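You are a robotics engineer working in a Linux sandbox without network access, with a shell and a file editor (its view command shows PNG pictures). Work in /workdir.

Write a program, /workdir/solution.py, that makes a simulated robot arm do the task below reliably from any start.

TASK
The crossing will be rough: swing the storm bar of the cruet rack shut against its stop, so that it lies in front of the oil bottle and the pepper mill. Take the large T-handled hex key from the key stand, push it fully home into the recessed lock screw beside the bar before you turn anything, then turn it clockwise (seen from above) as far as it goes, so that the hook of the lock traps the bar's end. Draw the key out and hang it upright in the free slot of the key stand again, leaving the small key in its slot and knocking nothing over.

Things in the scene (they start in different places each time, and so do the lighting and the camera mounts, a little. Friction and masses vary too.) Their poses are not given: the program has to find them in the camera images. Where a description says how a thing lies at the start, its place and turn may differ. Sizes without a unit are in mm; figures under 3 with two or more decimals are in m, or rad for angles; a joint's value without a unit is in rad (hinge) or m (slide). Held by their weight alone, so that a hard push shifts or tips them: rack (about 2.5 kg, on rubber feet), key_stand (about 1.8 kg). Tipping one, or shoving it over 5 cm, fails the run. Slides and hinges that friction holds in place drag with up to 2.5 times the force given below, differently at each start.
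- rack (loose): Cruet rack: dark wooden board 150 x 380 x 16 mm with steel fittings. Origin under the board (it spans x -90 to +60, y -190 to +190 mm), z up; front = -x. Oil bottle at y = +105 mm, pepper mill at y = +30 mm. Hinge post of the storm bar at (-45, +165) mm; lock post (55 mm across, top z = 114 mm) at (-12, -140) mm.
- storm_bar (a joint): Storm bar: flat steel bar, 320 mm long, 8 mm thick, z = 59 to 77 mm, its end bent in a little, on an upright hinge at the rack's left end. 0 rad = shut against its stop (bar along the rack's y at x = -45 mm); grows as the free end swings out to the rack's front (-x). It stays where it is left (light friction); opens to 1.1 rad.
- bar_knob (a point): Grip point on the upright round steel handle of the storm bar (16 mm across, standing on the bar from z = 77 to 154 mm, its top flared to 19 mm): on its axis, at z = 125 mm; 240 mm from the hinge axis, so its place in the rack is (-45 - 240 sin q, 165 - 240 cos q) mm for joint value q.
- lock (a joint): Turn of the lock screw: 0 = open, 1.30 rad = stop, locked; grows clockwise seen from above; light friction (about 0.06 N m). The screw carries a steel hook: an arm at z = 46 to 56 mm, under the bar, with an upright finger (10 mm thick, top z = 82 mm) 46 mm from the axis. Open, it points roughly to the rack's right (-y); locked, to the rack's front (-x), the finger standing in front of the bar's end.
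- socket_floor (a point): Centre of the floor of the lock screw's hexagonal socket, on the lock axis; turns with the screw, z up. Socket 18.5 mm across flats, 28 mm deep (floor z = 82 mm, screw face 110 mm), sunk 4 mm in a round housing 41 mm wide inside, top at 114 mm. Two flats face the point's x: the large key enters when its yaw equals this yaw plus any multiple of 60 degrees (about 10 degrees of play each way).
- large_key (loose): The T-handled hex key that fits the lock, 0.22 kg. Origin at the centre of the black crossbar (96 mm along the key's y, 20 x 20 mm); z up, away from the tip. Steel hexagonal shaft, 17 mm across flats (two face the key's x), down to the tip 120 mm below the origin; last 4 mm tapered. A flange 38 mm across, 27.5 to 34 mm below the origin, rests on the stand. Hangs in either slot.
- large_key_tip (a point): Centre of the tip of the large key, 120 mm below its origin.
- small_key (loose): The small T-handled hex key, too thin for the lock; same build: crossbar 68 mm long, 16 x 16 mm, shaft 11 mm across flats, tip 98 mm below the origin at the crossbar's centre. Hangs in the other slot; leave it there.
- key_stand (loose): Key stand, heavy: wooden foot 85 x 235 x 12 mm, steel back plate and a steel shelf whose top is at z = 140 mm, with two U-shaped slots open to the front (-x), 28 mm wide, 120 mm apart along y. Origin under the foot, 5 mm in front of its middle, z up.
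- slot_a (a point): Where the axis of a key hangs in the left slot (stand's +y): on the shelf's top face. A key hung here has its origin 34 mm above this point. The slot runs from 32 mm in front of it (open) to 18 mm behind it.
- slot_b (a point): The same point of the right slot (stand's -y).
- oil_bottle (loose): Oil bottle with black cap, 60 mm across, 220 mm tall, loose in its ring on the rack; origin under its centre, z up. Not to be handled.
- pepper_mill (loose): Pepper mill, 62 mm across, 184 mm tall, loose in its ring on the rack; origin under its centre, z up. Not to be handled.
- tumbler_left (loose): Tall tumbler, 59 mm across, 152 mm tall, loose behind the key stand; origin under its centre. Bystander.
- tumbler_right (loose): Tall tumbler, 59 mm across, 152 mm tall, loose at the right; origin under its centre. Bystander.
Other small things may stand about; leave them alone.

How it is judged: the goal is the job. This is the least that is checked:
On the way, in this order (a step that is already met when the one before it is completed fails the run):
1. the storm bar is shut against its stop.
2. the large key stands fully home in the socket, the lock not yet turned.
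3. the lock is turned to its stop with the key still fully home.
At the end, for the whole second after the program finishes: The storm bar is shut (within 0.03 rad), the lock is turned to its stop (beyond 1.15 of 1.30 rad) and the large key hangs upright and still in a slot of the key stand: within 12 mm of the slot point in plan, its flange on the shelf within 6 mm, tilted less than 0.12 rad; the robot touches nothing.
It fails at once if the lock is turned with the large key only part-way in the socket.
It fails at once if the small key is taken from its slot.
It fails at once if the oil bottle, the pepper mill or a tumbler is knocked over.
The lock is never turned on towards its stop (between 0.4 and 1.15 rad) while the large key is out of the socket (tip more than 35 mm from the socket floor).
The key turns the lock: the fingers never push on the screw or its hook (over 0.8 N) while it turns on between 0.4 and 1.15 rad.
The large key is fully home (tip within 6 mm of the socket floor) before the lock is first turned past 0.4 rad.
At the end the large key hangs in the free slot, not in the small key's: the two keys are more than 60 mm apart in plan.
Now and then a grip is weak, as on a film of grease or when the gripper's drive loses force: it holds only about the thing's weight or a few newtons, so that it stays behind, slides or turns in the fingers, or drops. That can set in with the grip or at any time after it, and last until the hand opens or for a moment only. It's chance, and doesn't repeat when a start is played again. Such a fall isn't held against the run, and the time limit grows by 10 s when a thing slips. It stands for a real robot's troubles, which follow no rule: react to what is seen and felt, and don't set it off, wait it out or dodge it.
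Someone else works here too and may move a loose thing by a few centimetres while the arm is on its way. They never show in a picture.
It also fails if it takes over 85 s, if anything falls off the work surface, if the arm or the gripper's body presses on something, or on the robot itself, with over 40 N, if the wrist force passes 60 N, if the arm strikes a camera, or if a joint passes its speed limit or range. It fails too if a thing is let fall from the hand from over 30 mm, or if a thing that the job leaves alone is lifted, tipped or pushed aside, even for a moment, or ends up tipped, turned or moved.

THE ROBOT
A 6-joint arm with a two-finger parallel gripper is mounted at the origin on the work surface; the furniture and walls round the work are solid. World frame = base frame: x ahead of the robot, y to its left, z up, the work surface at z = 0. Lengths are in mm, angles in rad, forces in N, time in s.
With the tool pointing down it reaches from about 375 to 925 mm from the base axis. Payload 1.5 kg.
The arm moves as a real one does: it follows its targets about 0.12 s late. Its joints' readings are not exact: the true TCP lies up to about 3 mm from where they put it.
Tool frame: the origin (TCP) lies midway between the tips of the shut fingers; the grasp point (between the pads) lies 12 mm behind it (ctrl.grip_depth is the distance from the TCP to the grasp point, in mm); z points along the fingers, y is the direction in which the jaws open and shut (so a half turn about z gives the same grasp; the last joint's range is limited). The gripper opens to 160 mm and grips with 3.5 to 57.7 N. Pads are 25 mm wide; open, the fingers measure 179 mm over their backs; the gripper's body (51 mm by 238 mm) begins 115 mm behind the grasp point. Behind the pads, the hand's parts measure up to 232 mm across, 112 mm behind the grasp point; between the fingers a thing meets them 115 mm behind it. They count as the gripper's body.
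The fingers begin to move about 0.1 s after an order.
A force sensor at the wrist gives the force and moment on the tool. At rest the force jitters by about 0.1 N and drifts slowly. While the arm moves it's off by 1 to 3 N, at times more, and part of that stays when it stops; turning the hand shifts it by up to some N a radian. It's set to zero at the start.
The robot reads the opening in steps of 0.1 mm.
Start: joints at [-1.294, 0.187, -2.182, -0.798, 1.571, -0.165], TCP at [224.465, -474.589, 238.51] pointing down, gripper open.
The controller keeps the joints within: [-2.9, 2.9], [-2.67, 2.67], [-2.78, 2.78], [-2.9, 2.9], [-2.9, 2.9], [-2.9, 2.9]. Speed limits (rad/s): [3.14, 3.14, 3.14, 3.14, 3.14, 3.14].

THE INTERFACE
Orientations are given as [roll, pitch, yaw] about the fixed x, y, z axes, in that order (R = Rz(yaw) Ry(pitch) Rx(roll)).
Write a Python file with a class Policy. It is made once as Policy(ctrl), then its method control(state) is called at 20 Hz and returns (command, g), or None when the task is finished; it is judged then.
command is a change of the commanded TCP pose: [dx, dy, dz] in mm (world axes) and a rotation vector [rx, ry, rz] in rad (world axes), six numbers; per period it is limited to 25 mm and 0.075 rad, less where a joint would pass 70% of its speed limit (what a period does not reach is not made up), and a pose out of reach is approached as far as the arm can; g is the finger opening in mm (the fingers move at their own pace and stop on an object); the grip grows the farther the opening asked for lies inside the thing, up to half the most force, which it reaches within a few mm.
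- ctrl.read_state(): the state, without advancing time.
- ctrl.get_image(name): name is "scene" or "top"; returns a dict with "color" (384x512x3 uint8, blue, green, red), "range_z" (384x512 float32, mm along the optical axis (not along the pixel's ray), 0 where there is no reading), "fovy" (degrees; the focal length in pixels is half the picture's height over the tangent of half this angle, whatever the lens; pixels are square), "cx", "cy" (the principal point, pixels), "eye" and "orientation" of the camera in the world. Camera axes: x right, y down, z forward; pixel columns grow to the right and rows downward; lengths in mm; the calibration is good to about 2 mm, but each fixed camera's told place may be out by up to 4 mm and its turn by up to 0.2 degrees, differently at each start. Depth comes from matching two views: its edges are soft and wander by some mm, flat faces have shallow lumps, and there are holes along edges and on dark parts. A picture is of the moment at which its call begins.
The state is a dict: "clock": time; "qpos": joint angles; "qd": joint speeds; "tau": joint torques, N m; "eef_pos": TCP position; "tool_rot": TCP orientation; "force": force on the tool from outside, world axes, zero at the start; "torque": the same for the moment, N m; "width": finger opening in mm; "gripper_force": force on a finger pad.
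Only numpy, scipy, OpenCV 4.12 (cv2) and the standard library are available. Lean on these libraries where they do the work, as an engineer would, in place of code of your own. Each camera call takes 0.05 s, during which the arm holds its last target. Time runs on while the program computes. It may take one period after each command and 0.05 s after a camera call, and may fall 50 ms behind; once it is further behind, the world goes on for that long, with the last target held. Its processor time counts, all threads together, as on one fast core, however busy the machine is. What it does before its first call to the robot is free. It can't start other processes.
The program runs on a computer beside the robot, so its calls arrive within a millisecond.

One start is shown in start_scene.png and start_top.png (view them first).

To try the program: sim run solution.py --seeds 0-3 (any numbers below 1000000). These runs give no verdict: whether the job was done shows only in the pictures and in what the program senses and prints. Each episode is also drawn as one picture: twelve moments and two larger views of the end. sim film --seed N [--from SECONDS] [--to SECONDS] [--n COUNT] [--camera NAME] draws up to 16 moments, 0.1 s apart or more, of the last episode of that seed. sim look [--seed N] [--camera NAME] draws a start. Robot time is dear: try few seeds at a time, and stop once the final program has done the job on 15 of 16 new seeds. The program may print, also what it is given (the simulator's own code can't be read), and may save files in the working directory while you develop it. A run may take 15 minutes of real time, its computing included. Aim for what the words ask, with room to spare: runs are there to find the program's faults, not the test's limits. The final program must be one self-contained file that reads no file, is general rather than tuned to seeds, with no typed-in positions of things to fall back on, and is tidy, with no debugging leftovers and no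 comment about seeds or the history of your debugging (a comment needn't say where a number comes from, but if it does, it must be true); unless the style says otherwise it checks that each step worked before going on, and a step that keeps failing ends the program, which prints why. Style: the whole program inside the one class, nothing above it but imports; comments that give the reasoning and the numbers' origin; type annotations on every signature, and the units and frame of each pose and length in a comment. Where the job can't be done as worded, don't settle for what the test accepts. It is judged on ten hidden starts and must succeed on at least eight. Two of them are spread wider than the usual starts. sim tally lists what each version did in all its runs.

```bash
cd /workdir; ls -la; sim --help; nproc; python3 -c "import numpy,scipy,cv2;print(numpy.__version__,scipy.__version__,cv2.__version__)"
```

View /workdir/start_scene.png

View /workdir/start_top.png

```text
total 504
drwxr-xr-x  3 agent agent   4096 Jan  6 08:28 .
drwxr-xr-x 23 root  root    4096 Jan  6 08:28 ..
drwxr-xr-x  2 agent agent   4096 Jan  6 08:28 pics
-rw-r--r--  1 agent agent 259901 Jan  1  1970 start_scene.png
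-rw-r--r--  1 agent agent 239394 Jan  1  1970 start_top.png
usage: sim [-h] {run,look,film,tally} ...

positional arguments:
  {run,look,film,tally}

options:
  -h, --help            show this help message and exit
4
2.3.5 1.16.1 4.12.0
```

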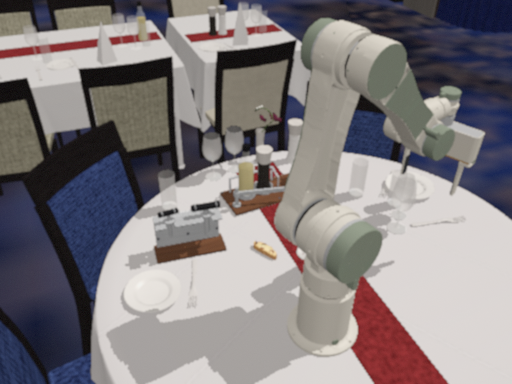

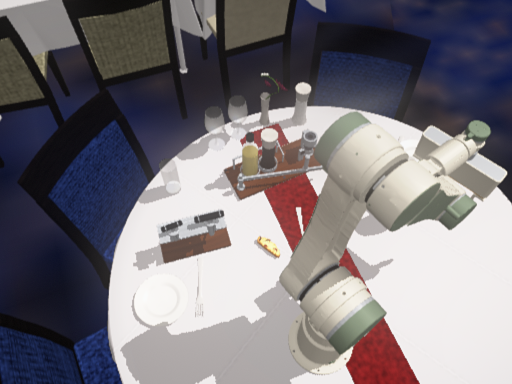

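```bash
cd /workdir; for c in run look film tally; do sim $c --help; done; ls pics; python3 -c "import matplotlib; print(matplotlib.__version__)"; sim tally
```

```text
usage: sim run [-h] [--seeds SEEDS] [--film] program

positional arguments:
  program

options:
  -h, --help     show this help message and exit
  --seeds SEEDS
  --film
usage: sim look [-h] [--seed SEED] [--camera CAMERA]

options:
  -h, --help       show this help message and exit
  --seed SEED
  --camera CAMERA
usage: sim film [-h] [--seed SEED] [--from START] [--to STOP] [--n N]
                [--camera CAMERA]

options:
  -h, --help       show this help message and exit
  --seed SEED
  --from START
  --to STOP
  --n N
  --camera CAMERA
usage: sim tally [-h] [program]

positional arguments:
  program

options:
  -h, --help  show this help message and exit
no runs yet
Traceback (most recent call last):
  File "<string>", line 1, in <module>
    import matplotlib; print(matplotlib.__version__)
    ^^^^^^^^^^^^^^^^^
ModuleNotFoundError: No module named 'matplotlib'
```

```bash
cd /workdir; mkdir -p data; cat > cap.py <<'E'
import numpy as np, pickle, time, os
class Policy:
    def __init__(s, ctrl):
        s.c=ctrl; s.n=0; s.log=[]; s.ims={}
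        print([a for a in dir(ctrl) if not a.startswith('_')], ctrl.grip_depth)
    def shot(s,tag):
        s.ims[tag]={k:[s.c.get_image(k) for i in range(3)] for k in('scene','top')}
    def control(s,st):
        s.log.append(st)
        if s.n==0: print(st); s.shot('a')
        s.n+=1
        if s.n<=30:
            p=np.array(st['eef_pos']); a=-0.02
            d=np.array([-p[1]*a,p[0]*a,4])
            return [*d,0,0,a],160
        if s.n<40: return [0]*6,160
        s.shot('b'); print(st)
        k=len(os.listdir('data'))
        pickle.dump((s.ims,s.log),open(f'data/cap{k}_{os.getpid()}.pkl','wb'))
        return None
E
sim run cap.py --seeds 0; ls data pics
```

```text
seed 0: ran (3.85 s)
  peaks (forces smoothed over 0.04 s; joint_speed as a share of its limit): {'wrist_N': 3.31, 'joint_speed': 0.13}
  printed:
    ['MotionError', 'get_image', 'grip_depth', 'read_state'] 11.5
    {'clock': 0.0, 'qpos': array([-1.29420835,  0.18701594, -2.18157889, -0.79188466,  1.57085765,
           -0.1652047 ]), 'qd': array([ 4.79853457e-04, -3.20044132e-04, -8.08873946e-04, -9.17224232e-04,
           -1.15245021e-03,  6.06787115e-05]), 'tau': array([-1.04758696e-01, -3.42880219e+01,  2.16759805e+01, -5.00798575e+00,
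           -1.12058962e-02,  1.55098975e-03]), 'eef_pos': array([ 224.02664842, -473.00261927,  237.27111571]), 'tool_rot': array([-3.1405596 ,  0.00582324, -1.12900083]), 'force': array([0., 0., 0.]), 'torque': array([-7.85358480e-05, -1.10502447e-03,  6.68440795e-04]), 'gripper_force': 0.0, 'width': 160.00799999999998}
    {'clock': 2.25, 'qpos': array([-1.88531012,  0.04362923, -1.91397425, -0.38469287,  1.57087303,
           -0.1565279 ]), 'qd': array([ 0.00129475,  0.00655333,  0.00195121, -0.00128193, -0.00062174,
            0.00049355]), 'tau': array([  2.92092043, -24.00843844,  24.94957302,  -5.69457136,
             0.1172302 ,   0.13516515]), 'eef_pos': array([ -82.9234589 , -534.0381432 ,  358.05063794]), 'tool_rot': array([-3.14118729e+00,  2.07648194e-03, -1.72878187e+00]), 'force': array([ 0.34443308,  0.11660179, -0.7567148 ]), 'torque': array([ 0.01675478, -0.01982161,  0.01021733]), 'gripper_force': 0.0, 'width': 160.00799999999998}
seed 0 drawn, picture: /workdir/pics/film_1_0.png
1 run
data:
cap0_901.pkl

pics:
film_1_0.png
```

```bash
cd /workdir; cat > v.py <<'E'
import pickle,glob,cv2,numpy as np
ims,log=pickle.load(open(glob.glob('data/cap0*')[0],'rb'))
rows=[]
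for k in('scene','top'):
    im=ims['b'][k][0]; print({a:b for a,b in im.items() if a not in('color','range_z')})
    d=im['range_z']; print(np.std(d-ims['b'][k][1]['range_z']), np.median(np.abs(d-ims['b'][k][1]['range_z'])))
    c=im['color']; 
    dd=cv2.applyColorMap(np.clip((d-900)/800*255,0,255).astype('uint8'),cv2.COLORMAP_TURBO); dd[d==0]=0
    rows.append(np.hstack([cv2.resize(x[90:290,130:380],None,fx=4,fy=4,interpolation=cv2.INTER_CUBIC if x is c else cv2.INTER_NEAREST) for x in (c,dd)]))
cv2.imwrite('o.png',np.vstack(rows))
E
python3 v.py
```

View /workdir/o.png

View /workdir/pics/film_1_0.png

```text
{'fovy': 41.91241466970899, 'cx': 249.98519438551853, 'cy': 191.9692322094141, 'eye': array([-793.46758224,  508.46268102, 1121.83706033]), 'orientation': array([-2.19261133,  0.02375788, -1.97696008])}
589.9321 4.263916
{'fovy': 45.762052149401356, 'cx': 257.54993793827117, 'cy': 188.02973541461955, 'eye': array([-253.46275125,  355.91104715, 1431.60698399]), 'orientation': array([-2.55879671, -0.00359175, -1.98245217])}
565.57294 5.017578
```

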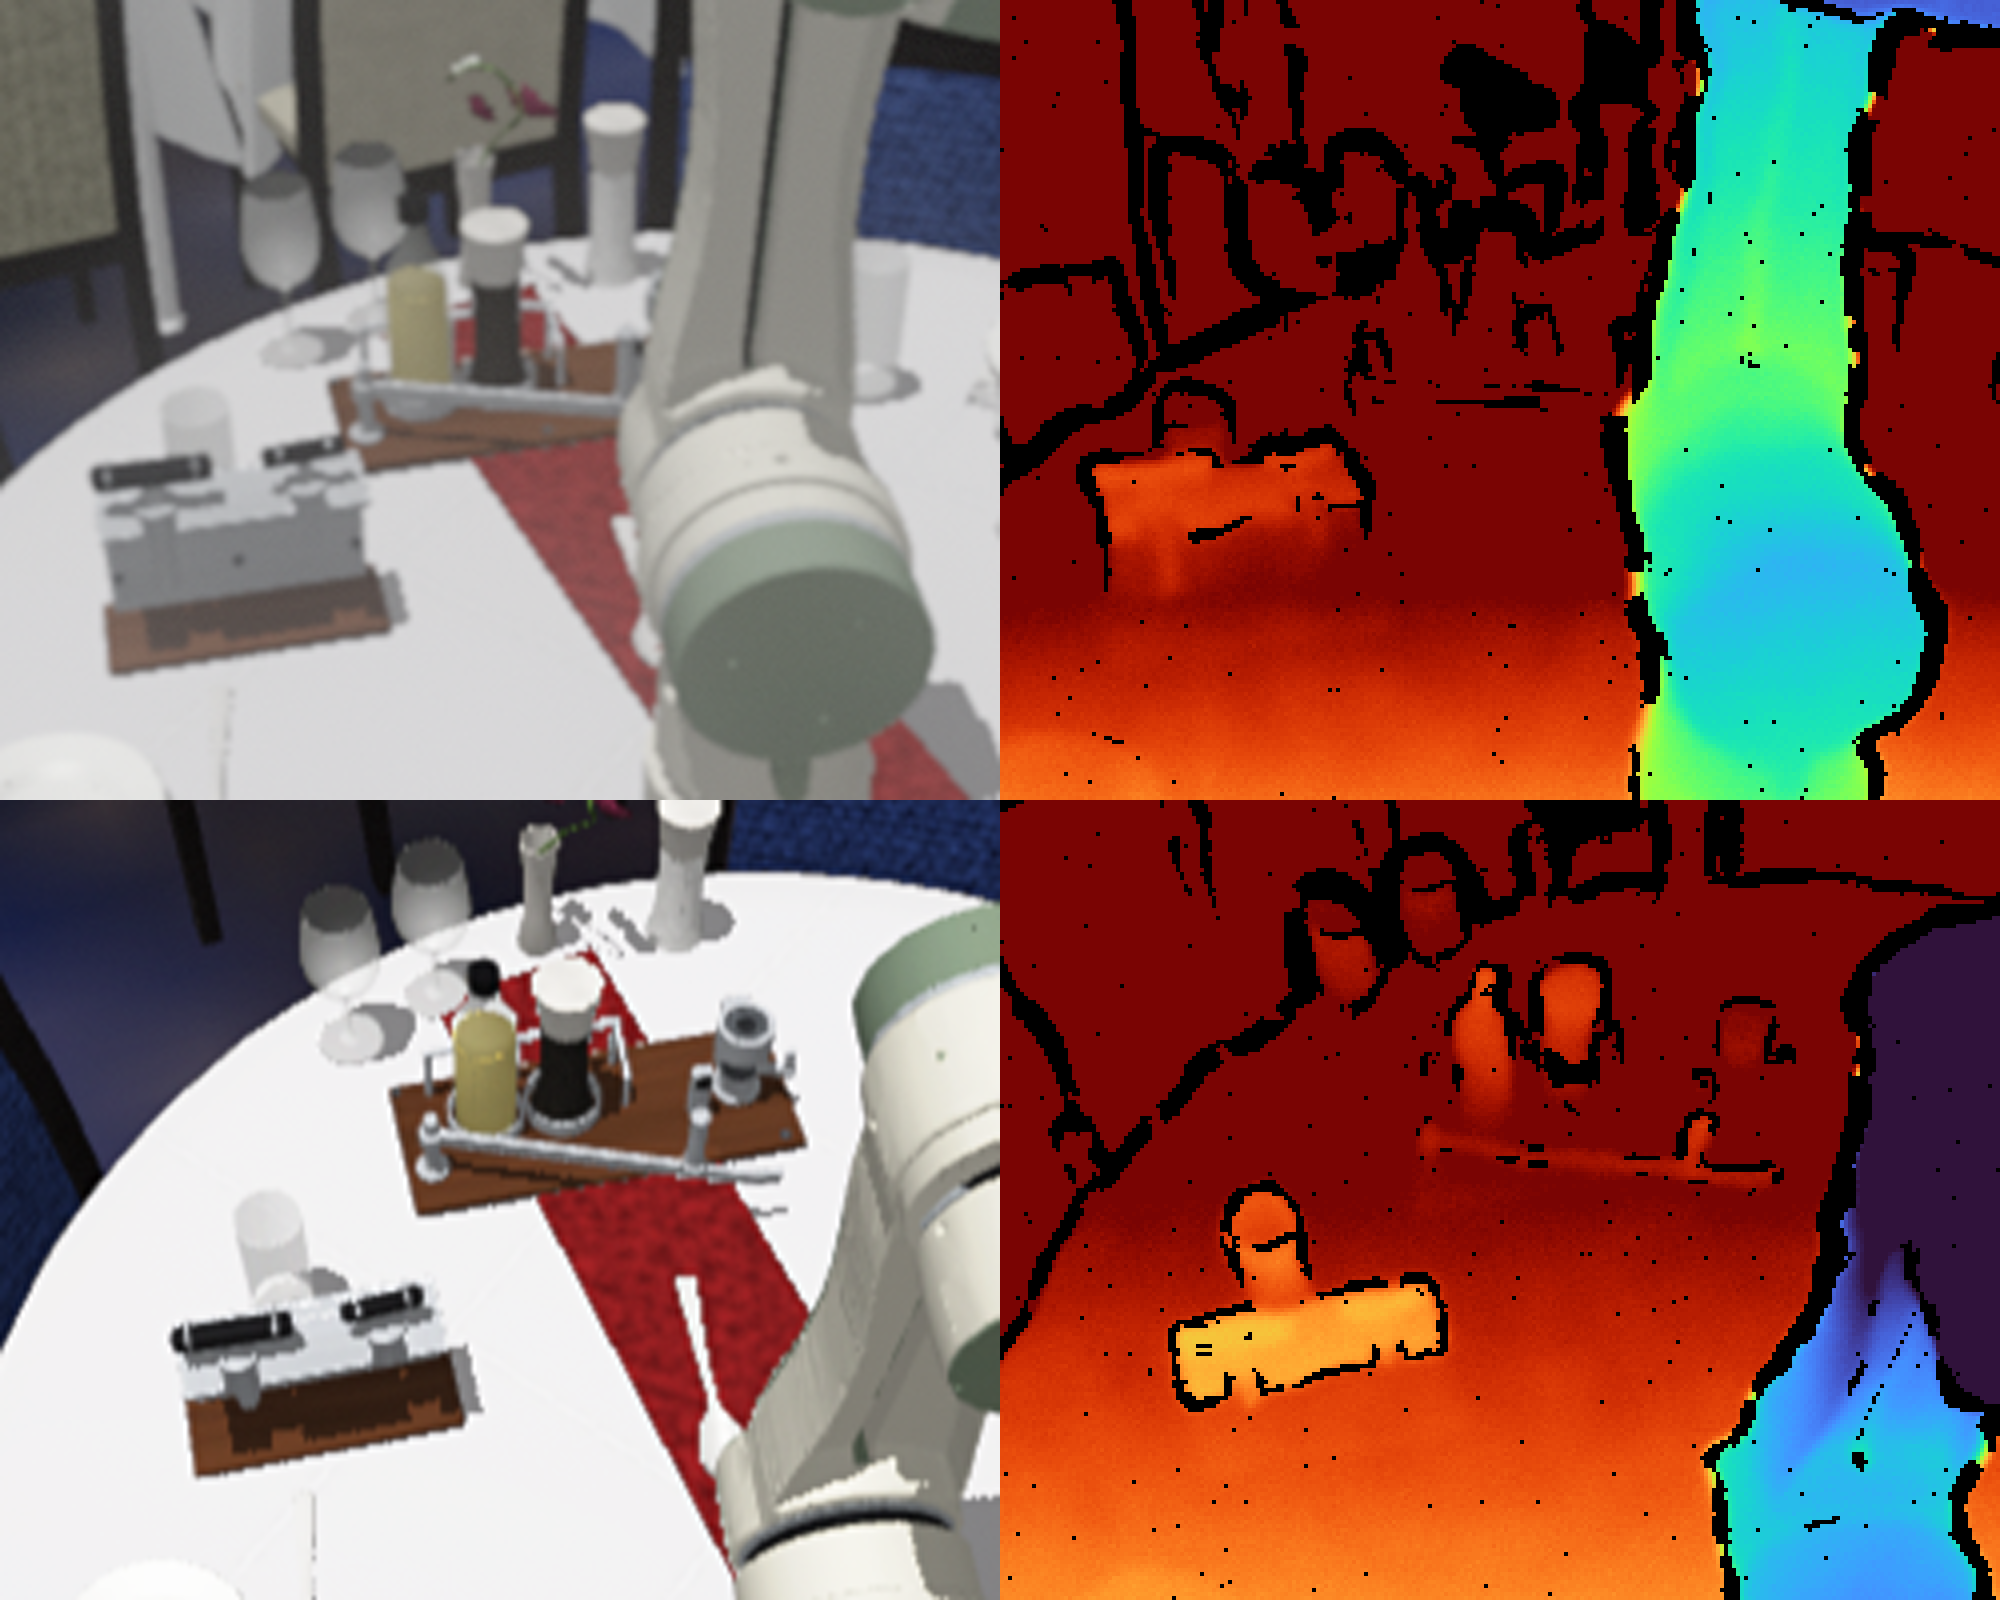

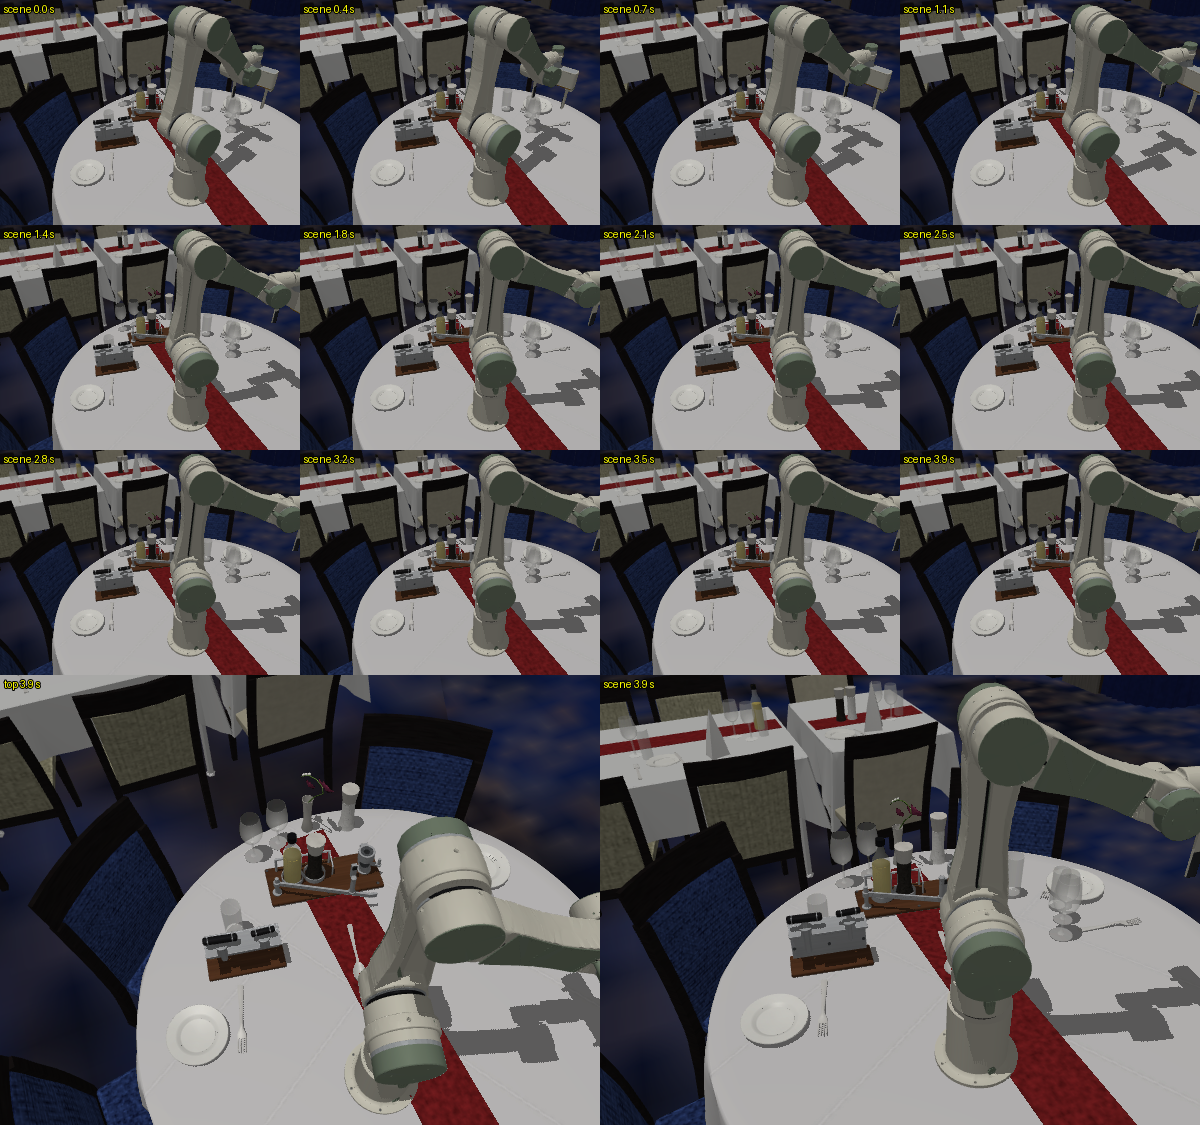

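```bash
cd /workdir; for s in 1 2 3 4 5 6 7 8 9 10 11 12; do sim look --seed $s --camera top; done; ls pics; python3 -c "
import cv2,glob
print([cv2.imread(f).shape for f in glob.glob('pics/*')])"
```

```text
picture: /workdir/pics/look_1.png
picture: /workdir/pics/look_2.png
picture: /workdir/pics/look_3.png
picture: /workdir/pics/look_4.png
picture: /workdir/pics/look_5.png
picture: /workdir/pics/look_6.png
picture: /workdir/pics/look_7.png
picture: /workdir/pics/look_8.png
picture: /workdir/pics/look_9.png
picture: /workdir/pics/look_10.png
picture: /workdir/pics/look_11.png
picture: /workdir/pics/look_12.png
film_1_0.png
look_1.png
look_10.png
look_11.png
look_12.png
look_2.png
look_3.png
look_4.png
look_5.png
look_6.png
look_7.png
look_8.png
look_9.png
[(384, 512, 3), (1125, 1200, 3), (384, 512, 3), (384, 512, 3), (384, 512, 3), (384, 512, 3), (384, 512, 3), (384, 512, 3), (384, 512, 3), (384, 512, 3), (384, 512, 3), (384, 512, 3), (384, 512, 3)]
```

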